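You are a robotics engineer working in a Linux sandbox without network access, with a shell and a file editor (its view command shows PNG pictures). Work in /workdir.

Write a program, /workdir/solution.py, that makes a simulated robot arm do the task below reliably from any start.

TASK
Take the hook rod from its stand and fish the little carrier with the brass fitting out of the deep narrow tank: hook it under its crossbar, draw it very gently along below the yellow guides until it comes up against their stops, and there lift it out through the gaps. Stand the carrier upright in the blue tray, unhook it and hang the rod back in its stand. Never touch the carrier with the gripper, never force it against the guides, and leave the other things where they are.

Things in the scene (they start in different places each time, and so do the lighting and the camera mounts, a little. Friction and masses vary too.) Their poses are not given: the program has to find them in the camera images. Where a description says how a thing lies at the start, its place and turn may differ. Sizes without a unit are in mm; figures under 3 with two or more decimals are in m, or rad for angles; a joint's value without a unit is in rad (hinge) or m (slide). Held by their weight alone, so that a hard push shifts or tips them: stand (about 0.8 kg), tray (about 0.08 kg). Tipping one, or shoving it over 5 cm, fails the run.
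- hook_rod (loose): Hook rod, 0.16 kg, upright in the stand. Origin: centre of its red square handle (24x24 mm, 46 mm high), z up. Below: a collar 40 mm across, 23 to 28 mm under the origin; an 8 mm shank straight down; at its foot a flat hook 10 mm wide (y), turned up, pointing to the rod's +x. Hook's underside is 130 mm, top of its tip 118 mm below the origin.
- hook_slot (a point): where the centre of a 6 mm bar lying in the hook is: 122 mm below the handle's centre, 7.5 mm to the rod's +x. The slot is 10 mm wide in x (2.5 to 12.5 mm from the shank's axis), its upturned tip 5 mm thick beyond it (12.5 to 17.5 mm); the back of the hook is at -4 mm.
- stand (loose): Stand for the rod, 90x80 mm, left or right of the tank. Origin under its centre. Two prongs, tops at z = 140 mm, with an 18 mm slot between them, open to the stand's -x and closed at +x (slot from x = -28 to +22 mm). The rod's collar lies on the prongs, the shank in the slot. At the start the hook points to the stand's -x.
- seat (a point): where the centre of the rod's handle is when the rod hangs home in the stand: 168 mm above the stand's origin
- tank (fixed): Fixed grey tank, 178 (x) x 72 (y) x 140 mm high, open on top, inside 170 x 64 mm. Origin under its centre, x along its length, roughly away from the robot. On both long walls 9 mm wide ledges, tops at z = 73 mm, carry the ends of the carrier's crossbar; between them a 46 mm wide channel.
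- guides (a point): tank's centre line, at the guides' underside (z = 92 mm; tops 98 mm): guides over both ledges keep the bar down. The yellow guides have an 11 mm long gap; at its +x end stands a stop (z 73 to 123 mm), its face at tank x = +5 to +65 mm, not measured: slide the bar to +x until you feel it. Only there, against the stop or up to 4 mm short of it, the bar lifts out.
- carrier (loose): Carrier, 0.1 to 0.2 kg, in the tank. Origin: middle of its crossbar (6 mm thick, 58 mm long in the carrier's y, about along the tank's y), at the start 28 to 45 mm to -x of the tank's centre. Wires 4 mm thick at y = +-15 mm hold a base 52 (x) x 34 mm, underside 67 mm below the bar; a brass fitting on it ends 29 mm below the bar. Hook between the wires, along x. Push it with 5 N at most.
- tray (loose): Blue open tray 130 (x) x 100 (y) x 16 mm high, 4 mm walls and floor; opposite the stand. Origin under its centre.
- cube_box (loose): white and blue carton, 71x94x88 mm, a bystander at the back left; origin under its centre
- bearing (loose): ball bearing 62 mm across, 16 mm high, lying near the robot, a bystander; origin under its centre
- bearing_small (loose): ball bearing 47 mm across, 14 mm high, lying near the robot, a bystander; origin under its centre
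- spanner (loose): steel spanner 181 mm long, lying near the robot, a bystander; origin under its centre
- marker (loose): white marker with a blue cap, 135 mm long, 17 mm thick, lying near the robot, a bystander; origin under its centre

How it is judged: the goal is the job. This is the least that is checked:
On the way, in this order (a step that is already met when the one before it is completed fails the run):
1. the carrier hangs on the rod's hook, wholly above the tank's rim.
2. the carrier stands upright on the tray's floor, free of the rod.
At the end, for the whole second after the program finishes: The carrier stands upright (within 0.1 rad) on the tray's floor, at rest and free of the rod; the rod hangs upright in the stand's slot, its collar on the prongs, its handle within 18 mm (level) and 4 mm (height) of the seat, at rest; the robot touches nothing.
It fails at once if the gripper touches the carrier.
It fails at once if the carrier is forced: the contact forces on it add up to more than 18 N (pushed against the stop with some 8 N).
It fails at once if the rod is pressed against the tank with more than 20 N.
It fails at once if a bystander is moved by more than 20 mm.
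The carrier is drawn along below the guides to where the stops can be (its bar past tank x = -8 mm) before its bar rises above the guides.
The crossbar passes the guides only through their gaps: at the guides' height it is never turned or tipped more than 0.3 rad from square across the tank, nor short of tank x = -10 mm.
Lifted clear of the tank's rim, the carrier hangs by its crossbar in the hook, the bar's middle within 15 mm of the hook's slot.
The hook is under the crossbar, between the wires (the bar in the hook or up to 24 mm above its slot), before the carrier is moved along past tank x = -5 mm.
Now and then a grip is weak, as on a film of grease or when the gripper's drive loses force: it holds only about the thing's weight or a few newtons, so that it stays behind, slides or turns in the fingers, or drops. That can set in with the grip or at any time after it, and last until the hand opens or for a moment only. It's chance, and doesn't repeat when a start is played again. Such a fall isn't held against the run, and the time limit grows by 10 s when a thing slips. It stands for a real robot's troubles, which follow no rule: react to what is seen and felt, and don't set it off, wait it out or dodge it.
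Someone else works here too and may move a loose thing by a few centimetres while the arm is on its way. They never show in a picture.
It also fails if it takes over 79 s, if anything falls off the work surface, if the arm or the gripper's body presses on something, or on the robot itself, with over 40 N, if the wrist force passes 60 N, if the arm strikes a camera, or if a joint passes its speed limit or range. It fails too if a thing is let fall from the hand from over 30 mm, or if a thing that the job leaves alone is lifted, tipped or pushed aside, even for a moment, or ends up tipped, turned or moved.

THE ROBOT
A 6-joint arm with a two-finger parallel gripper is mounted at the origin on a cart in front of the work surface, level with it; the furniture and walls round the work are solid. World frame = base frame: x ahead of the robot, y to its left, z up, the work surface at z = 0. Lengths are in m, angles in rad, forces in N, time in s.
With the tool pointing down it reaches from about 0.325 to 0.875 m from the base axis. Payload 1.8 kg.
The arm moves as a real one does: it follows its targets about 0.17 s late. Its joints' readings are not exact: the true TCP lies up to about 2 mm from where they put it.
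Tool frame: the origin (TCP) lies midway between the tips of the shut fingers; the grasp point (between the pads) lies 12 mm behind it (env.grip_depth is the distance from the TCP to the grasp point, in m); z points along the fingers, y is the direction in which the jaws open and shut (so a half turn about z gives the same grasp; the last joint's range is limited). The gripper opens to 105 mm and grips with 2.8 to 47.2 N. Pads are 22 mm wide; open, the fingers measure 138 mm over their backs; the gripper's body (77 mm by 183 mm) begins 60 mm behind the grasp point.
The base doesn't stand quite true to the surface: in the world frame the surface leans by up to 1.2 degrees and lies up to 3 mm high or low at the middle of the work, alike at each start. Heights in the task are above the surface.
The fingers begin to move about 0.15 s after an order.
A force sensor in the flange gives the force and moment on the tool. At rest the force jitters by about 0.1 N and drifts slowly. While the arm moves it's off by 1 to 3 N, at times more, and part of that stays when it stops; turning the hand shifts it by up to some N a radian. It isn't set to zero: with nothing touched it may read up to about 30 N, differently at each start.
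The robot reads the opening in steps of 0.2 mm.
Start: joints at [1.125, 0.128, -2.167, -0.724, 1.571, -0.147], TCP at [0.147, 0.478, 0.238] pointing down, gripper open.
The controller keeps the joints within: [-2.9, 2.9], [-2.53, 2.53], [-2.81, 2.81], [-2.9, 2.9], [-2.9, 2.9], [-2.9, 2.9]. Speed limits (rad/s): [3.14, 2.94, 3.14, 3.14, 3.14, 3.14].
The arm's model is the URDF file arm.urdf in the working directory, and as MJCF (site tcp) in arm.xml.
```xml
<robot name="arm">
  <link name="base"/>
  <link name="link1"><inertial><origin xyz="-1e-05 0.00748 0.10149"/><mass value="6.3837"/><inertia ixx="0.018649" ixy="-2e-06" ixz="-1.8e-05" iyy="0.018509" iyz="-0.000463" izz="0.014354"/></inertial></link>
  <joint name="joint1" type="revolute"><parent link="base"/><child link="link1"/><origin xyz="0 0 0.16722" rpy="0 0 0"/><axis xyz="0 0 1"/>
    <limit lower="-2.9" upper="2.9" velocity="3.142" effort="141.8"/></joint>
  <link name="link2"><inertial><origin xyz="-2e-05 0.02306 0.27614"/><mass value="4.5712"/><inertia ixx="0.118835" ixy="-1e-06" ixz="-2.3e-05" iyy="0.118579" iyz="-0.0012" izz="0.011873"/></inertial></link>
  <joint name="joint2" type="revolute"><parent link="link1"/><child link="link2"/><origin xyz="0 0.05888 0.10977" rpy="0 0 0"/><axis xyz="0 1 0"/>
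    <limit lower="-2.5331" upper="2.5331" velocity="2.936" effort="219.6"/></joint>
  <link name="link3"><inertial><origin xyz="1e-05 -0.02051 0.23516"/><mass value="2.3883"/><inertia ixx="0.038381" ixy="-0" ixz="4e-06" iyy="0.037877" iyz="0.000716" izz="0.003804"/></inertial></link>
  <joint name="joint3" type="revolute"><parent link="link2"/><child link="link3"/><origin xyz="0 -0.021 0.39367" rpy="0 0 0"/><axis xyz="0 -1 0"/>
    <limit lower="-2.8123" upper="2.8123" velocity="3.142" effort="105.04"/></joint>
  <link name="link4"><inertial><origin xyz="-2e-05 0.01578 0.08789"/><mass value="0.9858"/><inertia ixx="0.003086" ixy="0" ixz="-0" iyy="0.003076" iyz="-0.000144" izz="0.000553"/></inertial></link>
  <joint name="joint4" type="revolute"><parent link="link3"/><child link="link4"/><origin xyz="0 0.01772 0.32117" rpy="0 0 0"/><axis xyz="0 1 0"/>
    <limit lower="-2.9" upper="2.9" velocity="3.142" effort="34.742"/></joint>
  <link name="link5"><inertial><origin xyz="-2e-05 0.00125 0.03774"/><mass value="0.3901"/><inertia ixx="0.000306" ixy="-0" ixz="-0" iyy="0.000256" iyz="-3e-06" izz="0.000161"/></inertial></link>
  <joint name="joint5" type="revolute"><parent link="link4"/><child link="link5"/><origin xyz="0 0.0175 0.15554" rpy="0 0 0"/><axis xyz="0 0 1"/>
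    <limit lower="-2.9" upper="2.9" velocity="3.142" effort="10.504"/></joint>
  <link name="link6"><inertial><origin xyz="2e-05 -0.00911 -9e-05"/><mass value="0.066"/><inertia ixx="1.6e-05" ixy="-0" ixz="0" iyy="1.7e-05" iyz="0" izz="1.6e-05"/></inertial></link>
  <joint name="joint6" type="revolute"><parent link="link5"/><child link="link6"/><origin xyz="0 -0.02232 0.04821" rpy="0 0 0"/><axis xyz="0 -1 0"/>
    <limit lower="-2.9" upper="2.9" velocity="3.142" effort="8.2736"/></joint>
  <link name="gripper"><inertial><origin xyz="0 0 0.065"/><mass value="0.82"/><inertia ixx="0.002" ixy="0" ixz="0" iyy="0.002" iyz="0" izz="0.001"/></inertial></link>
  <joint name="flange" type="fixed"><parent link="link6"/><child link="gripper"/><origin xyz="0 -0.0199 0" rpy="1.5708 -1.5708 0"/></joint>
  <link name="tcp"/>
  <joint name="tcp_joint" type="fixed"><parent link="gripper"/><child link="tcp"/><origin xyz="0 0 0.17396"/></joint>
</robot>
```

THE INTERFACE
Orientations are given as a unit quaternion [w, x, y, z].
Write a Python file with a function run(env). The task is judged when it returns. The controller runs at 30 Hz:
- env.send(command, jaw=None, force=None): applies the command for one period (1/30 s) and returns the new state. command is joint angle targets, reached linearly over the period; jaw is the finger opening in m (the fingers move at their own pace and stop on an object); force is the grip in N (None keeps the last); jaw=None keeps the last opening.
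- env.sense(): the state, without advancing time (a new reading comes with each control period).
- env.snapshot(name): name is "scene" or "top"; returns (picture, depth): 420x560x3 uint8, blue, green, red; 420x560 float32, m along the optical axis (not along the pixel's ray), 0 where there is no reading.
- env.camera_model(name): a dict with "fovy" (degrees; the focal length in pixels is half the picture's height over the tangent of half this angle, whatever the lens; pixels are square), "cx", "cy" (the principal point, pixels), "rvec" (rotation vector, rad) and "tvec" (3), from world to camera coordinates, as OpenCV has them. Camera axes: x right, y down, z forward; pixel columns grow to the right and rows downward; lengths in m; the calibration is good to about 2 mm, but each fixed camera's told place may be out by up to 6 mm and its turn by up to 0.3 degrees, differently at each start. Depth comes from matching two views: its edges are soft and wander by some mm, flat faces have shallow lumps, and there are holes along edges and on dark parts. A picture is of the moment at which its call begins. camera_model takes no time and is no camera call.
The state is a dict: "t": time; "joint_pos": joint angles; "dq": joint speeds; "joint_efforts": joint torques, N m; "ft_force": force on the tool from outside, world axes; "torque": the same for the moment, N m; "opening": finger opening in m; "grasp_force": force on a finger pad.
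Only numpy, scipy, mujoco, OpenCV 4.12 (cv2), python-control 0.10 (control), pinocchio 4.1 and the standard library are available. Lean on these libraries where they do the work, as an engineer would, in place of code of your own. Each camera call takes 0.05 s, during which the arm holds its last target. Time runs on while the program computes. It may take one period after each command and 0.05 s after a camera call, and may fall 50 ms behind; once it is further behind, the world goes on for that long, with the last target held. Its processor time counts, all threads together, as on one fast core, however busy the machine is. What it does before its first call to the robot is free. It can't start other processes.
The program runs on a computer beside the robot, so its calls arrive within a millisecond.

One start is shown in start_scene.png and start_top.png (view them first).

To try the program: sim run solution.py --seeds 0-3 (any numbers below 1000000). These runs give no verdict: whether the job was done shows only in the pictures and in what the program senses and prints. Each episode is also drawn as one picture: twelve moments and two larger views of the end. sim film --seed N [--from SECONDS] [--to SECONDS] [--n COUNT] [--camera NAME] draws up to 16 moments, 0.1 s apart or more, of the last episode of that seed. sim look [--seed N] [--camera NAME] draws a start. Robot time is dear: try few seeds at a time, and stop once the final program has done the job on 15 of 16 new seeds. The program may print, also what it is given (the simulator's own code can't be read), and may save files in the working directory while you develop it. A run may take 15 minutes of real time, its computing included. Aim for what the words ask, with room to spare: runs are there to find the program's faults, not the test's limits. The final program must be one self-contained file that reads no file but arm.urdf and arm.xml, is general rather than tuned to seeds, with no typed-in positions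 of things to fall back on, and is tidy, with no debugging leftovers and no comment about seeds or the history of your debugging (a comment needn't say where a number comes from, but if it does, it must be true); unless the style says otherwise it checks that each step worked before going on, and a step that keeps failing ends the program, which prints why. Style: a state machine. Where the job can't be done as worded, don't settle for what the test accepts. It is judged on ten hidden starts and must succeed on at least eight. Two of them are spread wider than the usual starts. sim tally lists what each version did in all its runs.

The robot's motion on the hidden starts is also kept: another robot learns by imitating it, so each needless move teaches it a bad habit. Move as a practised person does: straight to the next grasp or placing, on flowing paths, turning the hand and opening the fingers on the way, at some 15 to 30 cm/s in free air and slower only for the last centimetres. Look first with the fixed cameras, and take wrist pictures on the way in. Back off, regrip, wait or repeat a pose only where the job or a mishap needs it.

View /workdir/start_scene.png

View /workdir/start_top.png

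```bash
cd /workdir; ls -la; cat arm.xml; sim --help; nproc; python -V
```

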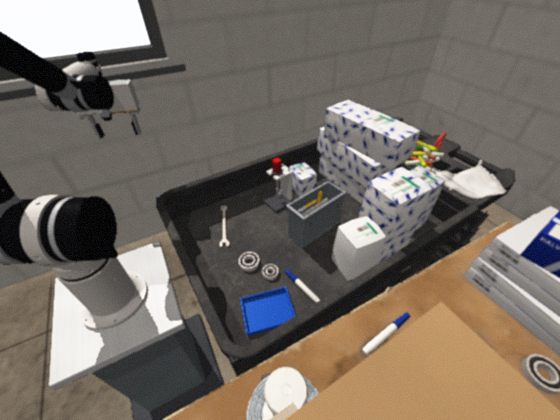

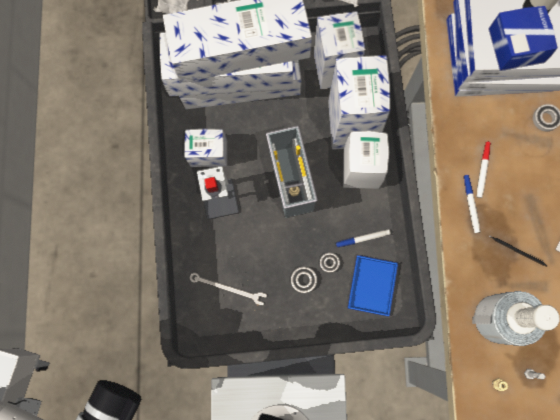

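```text
total 732
drwxr-xr-x  3 agent agent   4096 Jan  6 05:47 .
drwxr-xr-x 23 root  root    4096 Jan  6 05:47 ..
-rw-r--r--  1 agent agent   3051 Jan  1  1970 arm.urdf
-rw-r--r--  1 agent agent   2089 Jan  1  1970 arm.xml
drwxr-xr-x  2 agent agent   4096 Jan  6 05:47 pics
-rw-r--r--  1 agent agent 412669 Jan  1  1970 start_scene.png
-rw-r--r--  1 agent agent 311614 Jan  1  1970 start_top.png
<mujoco model="arm">
  <compiler angle="radian" eulerseq="XYZ"/>
  <worldbody>
    <body name="link1" pos="0 0 0.16722" euler="0 0 0">
      <joint name="joint1" axis="0 0 1" range="-2.9 2.9" armature="4.06"/>
      <inertial pos="-1e-05 0.00748 0.10149" mass="6.3837" fullinertia="0.018649 0.018509 0.014354 -2e-06 -1.8e-05 -0.000463"/>
      <body name="link2" pos="0 0.05888 0.10977" euler="0 0 0">
        <joint name="joint2" axis="0 1 0" range="-2.5331 2.5331" armature="10.9"/>
        <inertial pos="-2e-05 0.02306 0.27614" mass="4.5712" fullinertia="0.118835 0.118579 0.011873 -1e-06 -2.3e-05 -0.0012"/>
        <body name="link3" pos="0 -0.021 0.39367" euler="0 0 0">
          <joint name="joint3" axis="0 -1 0" range="-2.8123 2.8123" armature="1.44"/>
          <inertial pos="1e-05 -0.02051 0.23516" mass="2.3883" fullinertia="0.038381 0.037877 0.003804 -0 4e-06 0.000716"/>
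          <body name="link4" pos="0 0.01772 0.32117" euler="0 0 0">
            <joint name="joint4" axis="0 1 0" range="-2.9 2.9" armature="0.226"/>
            <inertial pos="-2e-05 0.01578 0.08789" mass="0.9858" fullinertia="0.003086 0.003076 0.000553 0 -0 -0.000144"/>
            <body name="link5" pos="0 0.0175 0.15554" euler="0 0 0">
              <joint name="joint5" axis="0 0 1" range="-2.9 2.9" armature="0.0666"/>
              <inertial pos="-2e-05 0.00125 0.03774" mass="0.3901" fullinertia="0.000306 0.000256 0.000161 -0 -0 -3e-06"/>
              <body name="link6" pos="0 -0.02232 0.04821" euler="0 0 0">
                <joint name="joint6" axis="0 -1 0" range="-2.9 2.9" armature="0.0197"/>
                <inertial pos="2e-05 -0.00911 -9e-05" mass="0.066" fullinertia="1.6e-05 1.7e-05 1.6e-05 -0 0 0"/>
                <body name="gripper" pos="0 -0.0199 0" euler="1.5708 -1.5708 0">
                  <inertial pos="0 0 0.065" mass="0.82" diaginertia="0.002 0.002 0.001"/>
                  <site name="tcp" pos="0 0 0.17396"/>
                </body>
              </body>
            </body>
          </body>
        </body>
      </body>
    </body>
  </worldbody>
</mujoco>usage: sim [-h] {run,look,film,tally} ...

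positional arguments:
  {run,look,film,tally}

options:
  -h, --help            show this help message and exit
4
Python 3.13.15
```

```bash
cd /workdir; sim run -h; sim look -h; sim film -h; sim tally; mkdir -p dev; cat > dev/cap.py <<'E'
import numpy as np, pickle, time, os, glob
def run(env):
    d={'s':env.sense(),'gd':env.grip_depth}
    for n in ('scene','top'):
        d[n]=[env.snapshot(n) for _ in range(4)]
        d[n+'_m']=env.camera_model(n)
    d['s2']=env.sense()
    k=int(abs(d['top_m']['tvec'][0])*1e6)
    pickle.dump(d,open(f'/workdir/dev/cap_{k}.pkl','wb'))
    print(k,d['s'],d['scene_m'],d['top_m'],[a for a in dir(env) if a[0]!='_'])
E
sim run dev/cap.py --seeds 0-5; ls dev pics
```

```text
usage: sim run [-h] [--seeds SEEDS] [--film] program

positional arguments:
  program

options:
  -h, --help     show this help message and exit
  --seeds SEEDS
  --film
usage: sim look [-h] [--seed SEED] [--camera CAMERA]

options:
  -h, --help       show this help message and exit
  --seed SEED
  --camera CAMERA
usage: sim film [-h] [--seed SEED] [--from START] [--to STOP] [--n N]
                [--camera CAMERA]

options:
  -h, --help       show this help message and exit
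  --seed SEED
  --from START
  --to STOP
  --n N
  --camera CAMERA
no runs yet
seed 0: ran (1.7 s)
  peaks (forces smoothed over 0.04 s; joint_speed as a share of its limit): {'wrist_N': 0.01, 'joint_speed': 0.0}
  printed:
    20246 {'t': 0.0, 'joint_pos': array([ 1.12528712,  0.12880597, -2.1678808 , -0.72373917,  1.57079332,
           -0.14671319]), 'dq': array([ 0.00034017, -0.00023789, -0.00072062, -0.00103125, -0.00081048,
           -0.00027719]), 'joint_efforts': array([ 2.23353763e-01, -2.56066952e+01,  1.26405048e+01, -3.29393915e+00,
            1.03262079e-02,  3.85371562e-03]), 'ft_force': array([ 2.66419668,  4.75168102, -7.93553271]), 'torque': array([ 0.11900574, -0.1566661 , -0.0528844 ]), 'grasp_force': 0.0, 'opening': 0.105276} {'fovy': 74.0, 'cx': 282.5286649031066, 'cy': 208.55548503167282, 'rvec': array([ 2.29959682, -0.54871255,  0.21101866]), 'tvec': array([-0.45658016,  0.21121821,  0.79902894])} {'fovy': 39.68109580955703, 'cx': 286.848563764644, 'cy': 216.31807513908703, 'rvec': array([ 2.13178524, -2.12562539,  0.19559519]), 'tvec': array([-0.02024615,  0.52861093,  1.33838166])} ['IKError', 'camera_model', 'grip_depth', 'send', 'sense', 'snapshot']
seed 1: ran (1.7 s)
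  peaks (forces smoothed over 0.04 s; joint_speed as a share of its limit): {'wrist_N': 0.01, 'joint_speed': 0.0}
  printed:
    26847 {'t': 0.0, 'joint_pos': array([ 1.12529299,  0.12881135, -2.16788899, -0.72374501,  1.57079497,
           -0.14669766]), 'dq': array([-0.00017584,  0.00012586, -0.00061057, -0.00075175,  0.0006254 ,
            0.00037389]), 'joint_efforts': array([ 2.25290189e-01, -2.56184047e+01,  1.26449244e+01, -3.29261303e+00,
            2.01938061e-02,  8.59743082e-03]), 'ft_force': array([ 0.60568476, -4.7929404 , -2.05338108]), 'torque': array([-0.04378161,  0.02209518, -0.0494693 ]), 'grasp_force': 0.0, 'opening': 0.105276} {'fovy': 74.0, 'cx': 282.5286649031066, 'cy': 208.55548503167282, 'rvec': array([ 2.29684748, -0.54561696,  0.24145618]), 'tvec': array([-0.48120871,  0.22998961,  0.77314324])} {'fovy': 39.68109580955703, 'cx': 286.848563764644, 'cy': 216.31807513908703, 'rvec': array([ 2.12324543, -2.16352401,  0.1739061 ]), 'tvec': array([-0.0268473 ,  0.49534579,  1.34638088])} ['IKError', 'camera_model', 'grip_depth', 'send', 'sense', 'snapshot']
seed 2: ran (1.7 s)
  peaks (forces smoothed over 0.04 s; joint_speed as a share of its limit): {'wrist_N': 0.01, 'joint_speed': 0.0}
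  printed:
    15408 {'t': 0.0, 'joint_pos': array([ 1.1253009 ,  0.12881155, -2.16788522, -0.72373971,  1.57078859,
           -0.14669295]), 'dq': array([-0.00026889, -0.00034002,  0.00050114, -0.00045146,  0.00026384,
           -0.00082587]), 'joint_efforts': array([ 2.23385842e-01, -2.56262760e+01,  1.26401558e+01, -3.29411716e+00,
            1.11364701e-02, -6.15047805e-03]), 'ft_force': array([-0.20249324, -1.61015594, -6.88005749]), 'torque': array([ 0.05412058,  0.09694182, -0.02296819]), 'grasp_force': 0.0, 'opening': 0.105276} {'fovy': 74.0, 'cx': 282.5286649031066, 'cy': 208.55548503167282, 'rvec': array([ 2.31437417, -0.5297048 ,  0.23791613]), 'tvec': array([-0.46895773,  0.19849384,  0.80157641])} {'fovy': 39.68109580955703, 'cx': 286.848563764644, 'cy': 216.31807513908703, 'rvec': array([ 2.0960598 , -2.15902561,  0.18287513]), 'tvec': array([-0.0154085 ,  0.51368811,  1.36713943])} ['IKError', 'camera_model', 'grip_depth', 'send', 'sense', 'snapshot']
seed 3: ran (1.7 s)
  peaks (forces smoothed over 0.04 s; joint_speed as a share of its limit): {'wrist_N': 0.01, 'joint_speed': 0.0}
  printed:
    24696 {'t': 0.0, 'joint_pos': array([ 1.1252952 ,  0.1288105 , -2.16789108, -0.72374038,  1.57080288,
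           -0.14670076]), 'dq': array([-0.00039178,  0.00036715,  0.00010829, -0.00030293, -0.0003357 ,
           -0.00065063]), 'joint_efforts': array([ 2.15912024e-01, -2.56395006e+01,  1.26381441e+01, -3.28409898e+00,
            1.53502752e-02, -9.98712667e-04]), 'ft_force': array([2.32278688, 0.16911944, 0.56548918]), 'torque': array([-0.00096664, -0.03080731, -0.01062668]), 'grasp_force': 0.0, 'opening': 0.105276} {'fovy': 74.0, 'cx': 282.5286649031066, 'cy': 208.55548503167282, 'rvec': array([ 2.31179504, -0.47399594,  0.24126414]), 'tvec': array([-0.4679951 ,  0.2055968 ,  0.79859361])} {'fovy': 39.68109580955703, 'cx': 286.848563764644, 'cy': 216.31807513908703, 'rvec': array([ 2.12202032, -2.14894486,  0.17140698]), 'tvec': array([-0.02469685,  0.50994387,  1.36634844])} ['IKError', 'camera_model', 'grip_depth', 'send', 'sense', 'snapshot']
seed 4: ran (1.7 s)
  peaks (forces smoothed over 0.04 s; joint_speed as a share of its limit): {'wrist_N': 0.01, 'joint_speed': 0.0}
  printed:
    24074 {'t': 0.0, 'joint_pos': array([ 1.12529438,  0.1288116 , -2.16788687, -0.72373567,  1.5707962 ,
           -0.14670116]), 'dq': array([-1.14523621e-04,  1.71017873e-04, -1.85617653e-04, -1.05376380e-03,
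           -5.32696919e-04, -9.96941492e-05]), 'joint_efforts': array([ 2.21828544e-01, -2.56332045e+01,  1.26381041e+01, -3.29057600e+00,
            3.15057382e-03, -4.60465403e-03]), 'ft_force': array([-5.98327961, -0.66277076, -1.7165373 ]), 'torque': array([-0.00027933,  0.18602135, -0.05610417]), 'grasp_force': 0.0, 'opening': 0.105276} {'fovy': 74.0, 'cx': 282.5286649031066, 'cy': 208.55548503167282, 'rvec': array([ 2.33759679, -0.54610624,  0.23451076]), 'tvec': array([-0.47576864,  0.21131606,  0.79723907])} {'fovy': 39.68109580955703, 'cx': 286.848563764644, 'cy': 216.31807513908703, 'rvec': array([ 2.09491713, -2.1635456 ,  0.20216912]), 'tvec': array([-0.02407482,  0.5326959 ,  1.32904265])} ['IKError', 'camera_model', 'grip_depth', 'send', 'sense', 'snapshot']
seed 5: ran (1.7 s)
  peaks (forces smoothed over 0.04 s; joint_speed as a share of its limit): {'wrist_N': 0.01, 'joint_speed': 0.0}
  printed:
    24388 {'t': 0.0, 'joint_pos': array([ 1.12529565,  0.12880537, -2.1678884 , -0.72374933,  1.57079731,
           -0.14670853]), 'dq': array([ 1.69789622e-04,  7.81828903e-04, -3.37160936e-04, -1.38668654e-03,
            4.16791600e-05, -2.88923408e-04]), 'joint_efforts': array([ 2.22711815e-01, -2.56495707e+01,  1.26291600e+01, -3.28646025e+00,
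            7.53902128e-04,  4.43915793e-03]), 'ft_force': array([ 0.93387876, -5.53309016, -1.13737709]), 'torque': array([-0.33608042, -0.10535636,  0.22606716]), 'grasp_force': 0.0, 'opening': 0.105276} {'fovy': 74.0, 'cx': 282.5286649031066, 'cy': 208.55548503167282, 'rvec': array([ 2.27193617, -0.57547773,  0.24824284]), 'tvec': array([-0.47254414,  0.25658071,  0.75900622])} {'fovy': 39.68109580955703, 'cx': 286.848563764644, 'cy': 216.31807513908703, 'rvec': array([ 2.10399601, -2.14543392,  0.20359663]), 'tvec': array([-0.02438878,  0.5196858 ,  1.36024839])} ['IKError', 'camera_model', 'grip_depth', 'send', 'sense', 'snapshot']
6 run
dev:
cap.py
cap_15408.pkl
cap_20246.pkl
cap_24074.pkl
cap_24388.pkl
cap_24696.pkl
cap_26847.pkl

pics:
```

```bash
cd /workdir/dev; i=0; for k in 20246 26847 15408 24696 24074 24388; do mv cap_$k.pkl s$i.pkl; i=$((i+1)); done
cat > v.py <<'E'
import pickle,numpy as np,cv2
def load(i): return pickle.load(open(f'/workdir/dev/s{i}.pkl','rb'))
def cloud(dep,m):
    f=210/np.tan(np.radians(m['fovy'])/2); R=cv2.Rodrigues(np.array(m['rvec']))[0]
    v,u=np.mgrid[:420,:560]
    P=np.stack([(u-m['cx'])/f*dep,(v-m['cy'])/f*dep,dep],-1)
    return (P-m['tvec'])@R
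E
cat > a.py <<'E'
from v import *
T=[];S=[]
for i in range(6):
    d=load(i)
    T.append(cv2.resize(d['top'][0][0][40:360,140:440],None,fx=2,fy=2,interpolation=cv2.INTER_CUBIC))
    S.append(cv2.resize(d['scene'][0][0][110:360,160:460],None,fx=2,fy=2,interpolation=cv2.INTER_CUBIC))
    for n in ('top','scene'):
        m=d[n+'_m'];R=cv2.Rodrigues(m['rvec'])[0];print(n,-R.T@m['tvec'])
cv2.imwrite('t.png',np.vstack([np.hstack(T[:3]),np.hstack(T[3:])]))
cv2.imwrite('s.png',np.vstack([np.hstack(S[:3]),np.hstack(S[3:])]))
E
python a.py; python -c "import matplotlib"
```

View /workdir/dev/t.png

View /workdir/dev/s.png

```text
top [ 0.28058408 -0.01448612  1.41144168]
scene [ 0.23005788 -0.58107577  0.70777832]
top [ 0.28041429 -0.02518258  1.40696957]
scene [ 0.24619577 -0.56268732  0.71061813]
top [ 0.26633912 -0.03266941  1.43568078]
scene [ 0.22528967 -0.58136451  0.71631401]
top [ 0.2816496  -0.03310208  1.43078247]
scene [ 0.23479065 -0.56968273  0.72067756]
top [ 0.28264521 -0.02698029  1.40359632]
scene [ 0.24114016 -0.55885801  0.73220869]
top [ 0.25670442 -0.02675664  1.43329367]
scene [ 0.23694507 -0.5534143   0.70909217]
```

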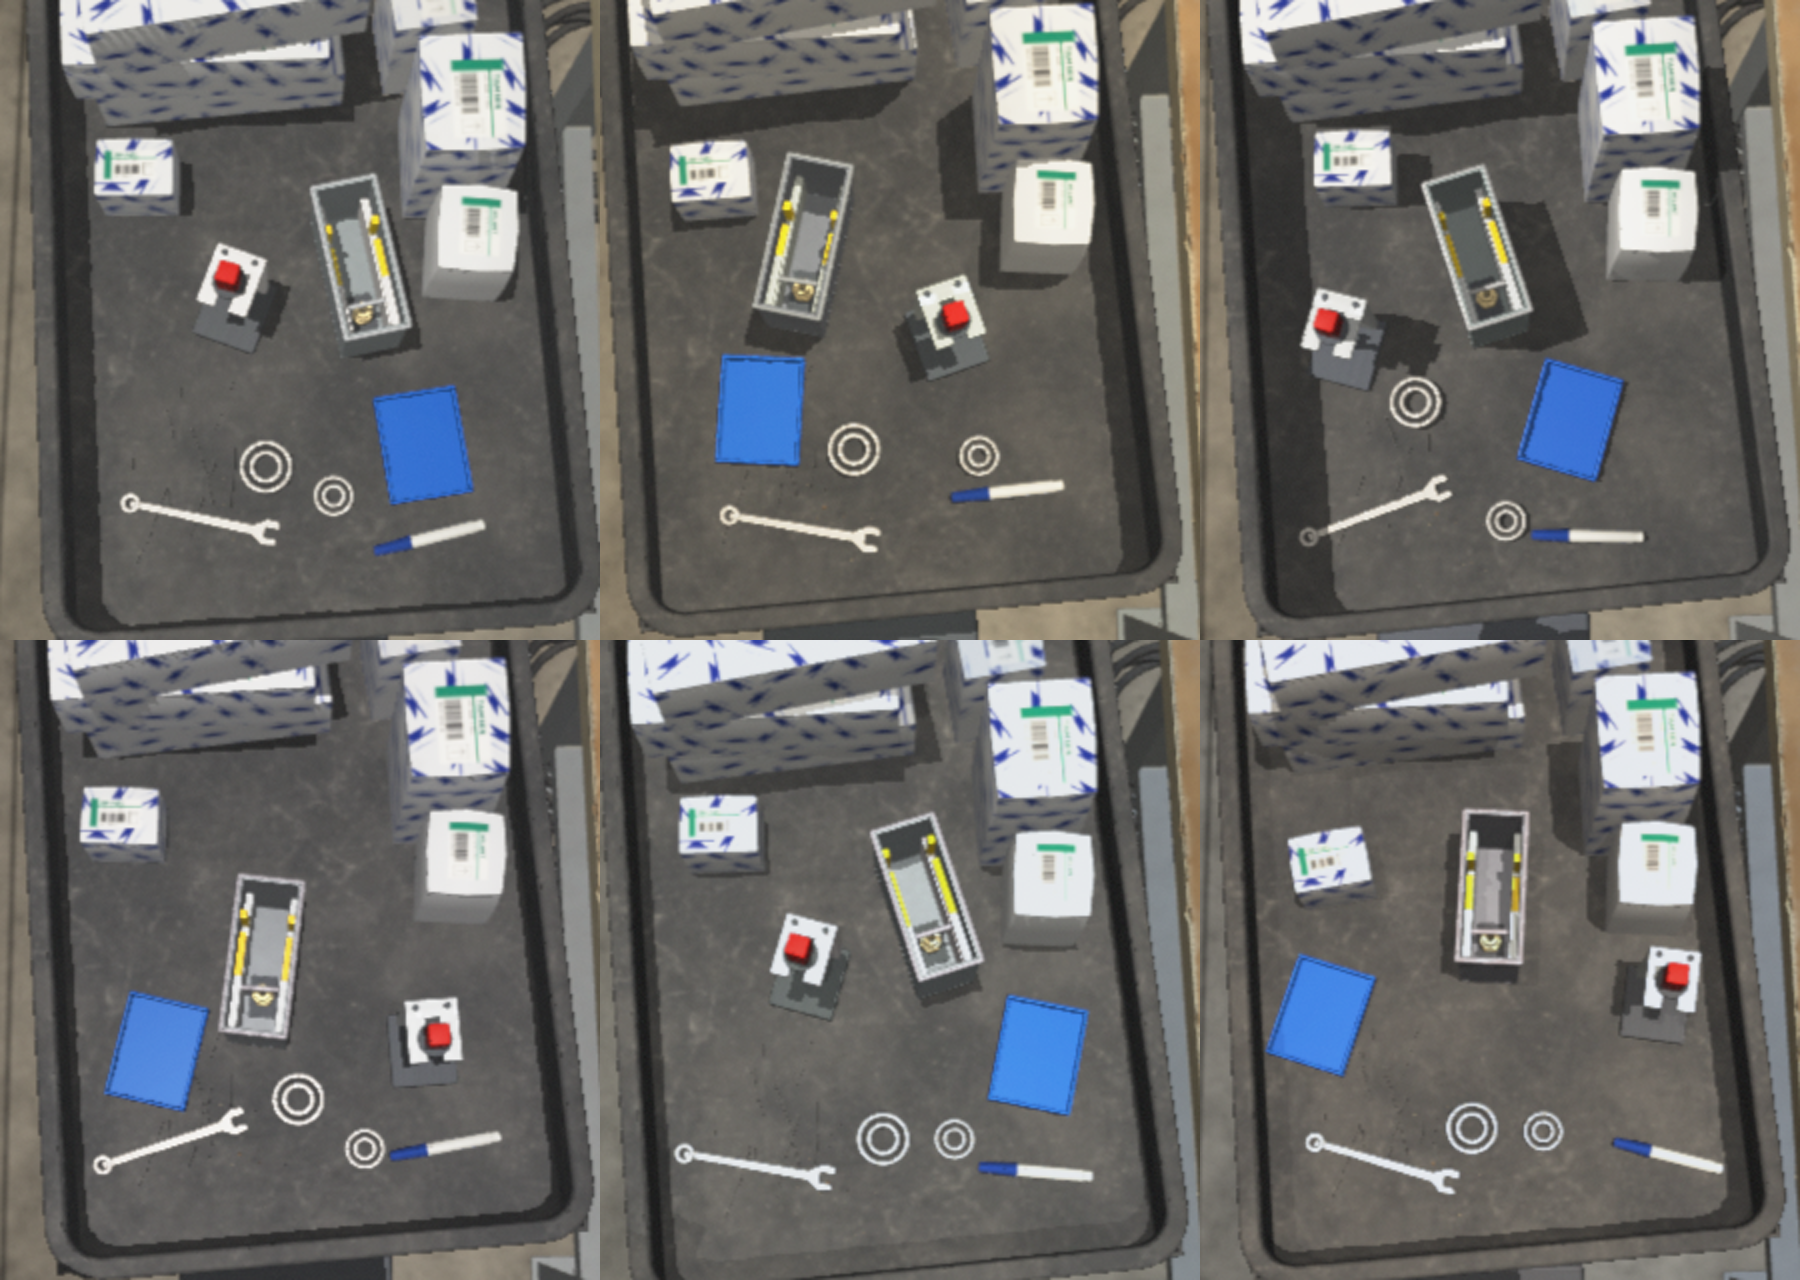

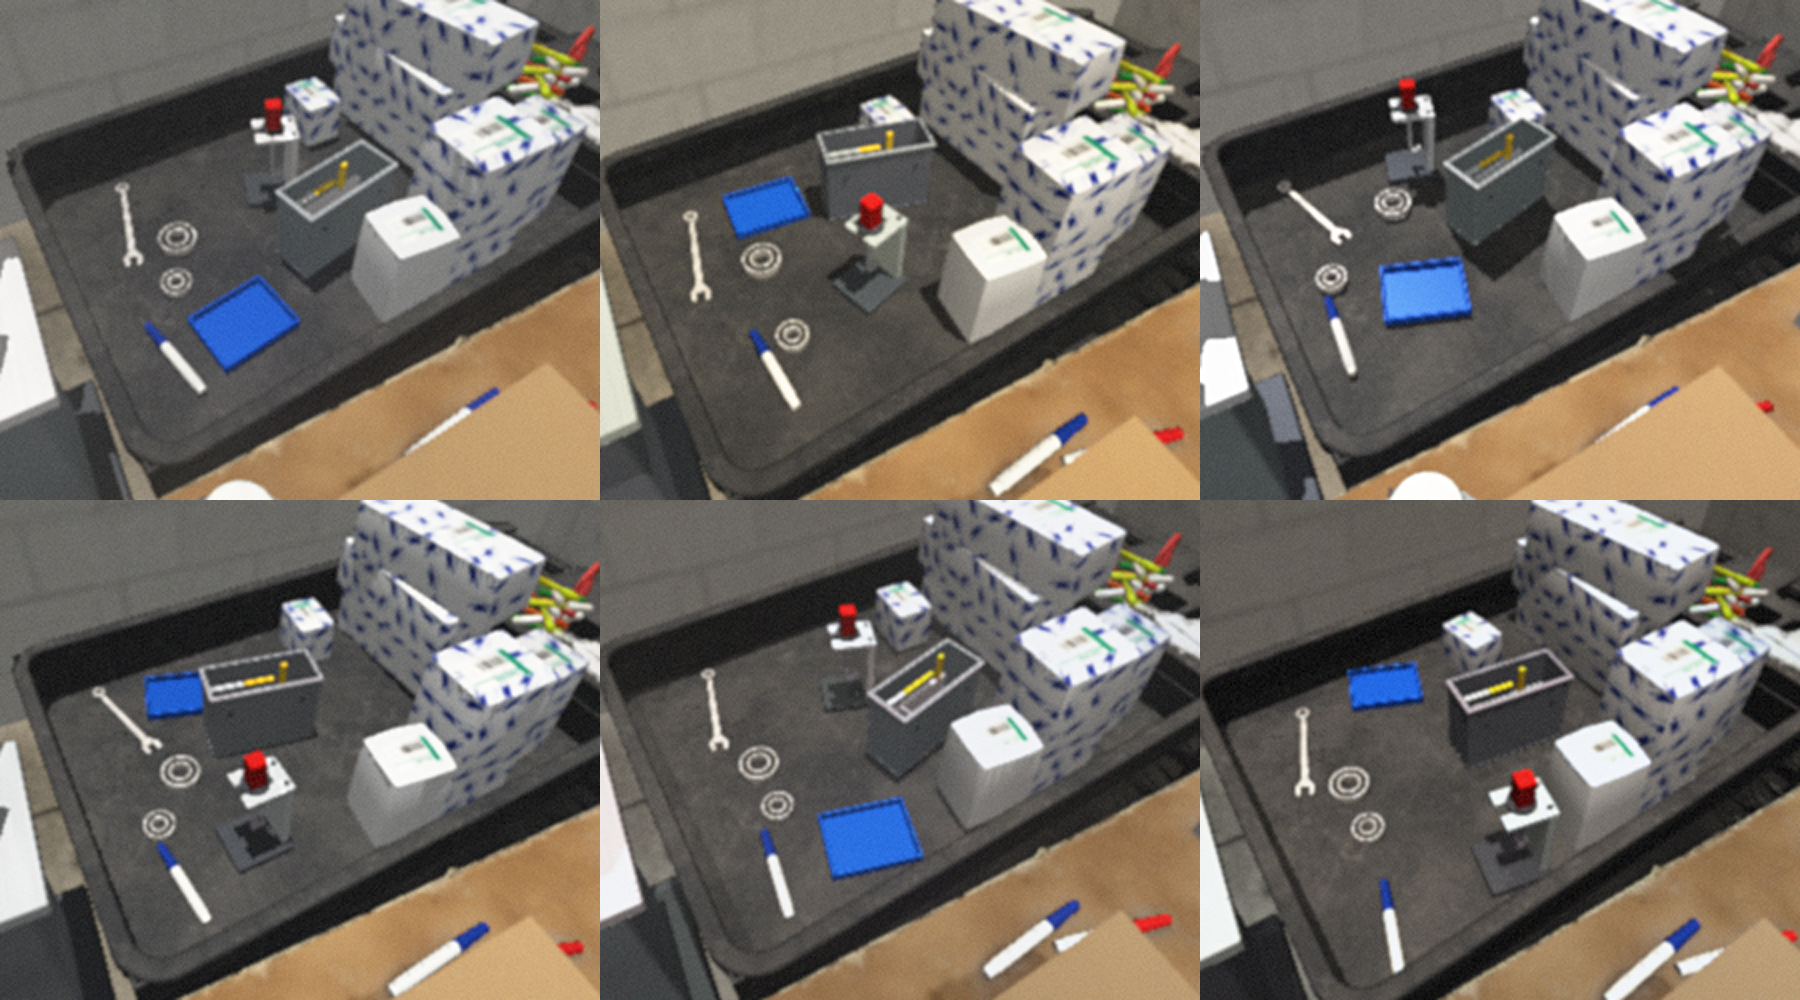

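```bash
cd /workdir/dev; cat > a.py <<'E'
from v import *
import matplotlib; matplotlib.use('Agg'); import matplotlib.pyplot as plt
fig,ax=plt.subplots(2,3,figsize=(21,14))
for r,i in enumerate((0,3)):
    d=load(i)
    for c,n in enumerate(('top','scene')):
        im,dep=d[n][0]
        P=cloud(dep,d[n+'_m']); z=np.where(dep>0,P[...,2],np.nan)
        h=ax[r,c].imshow(z,vmin=-.02,vmax=.22,cmap='turbo'); ax[r,c].set_xlim(150,430); ax[r,c].set_ylim(350,70)
        if c==0:
            ok=(dep>0)&(P[...,0]>.1)&(P[...,0]<1)&(abs(P[...,1])<.5)
            h=ax[r,2].scatter(P[ok][:,0],P[ok][:,1],c=P[ok][:,2],s=2,vmin=-.02,vmax=.35,cmap='turbo');ax[r,2].set_aspect(1);ax[r,2].grid()
        D=np.array([x[1] for x in d[n]]); ok=(D>0).all(0); print(n,np.median(D.std(0)[ok]), np.array([x[0] for x in d[n]]).astype(float).std(0).mean())
plt.colorbar(h);plt.tight_layout();plt.savefig('t.png',dpi=90)
E
python a.py; cd ..; sim look --seed 0; sim look --seed 0 --camera foo; ls pics
```

View /workdir/dev/t.png

```text
top 0.0030211208 0.6115209558247294
scene 0.0016188491 2.1922420701242995
top 0.003032788 0.615763500332411
scene 0.0016856535 2.2384755327827808
picture: /workdir/pics/look_1.png
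look_1.png
refused: cameras: scene, top
```

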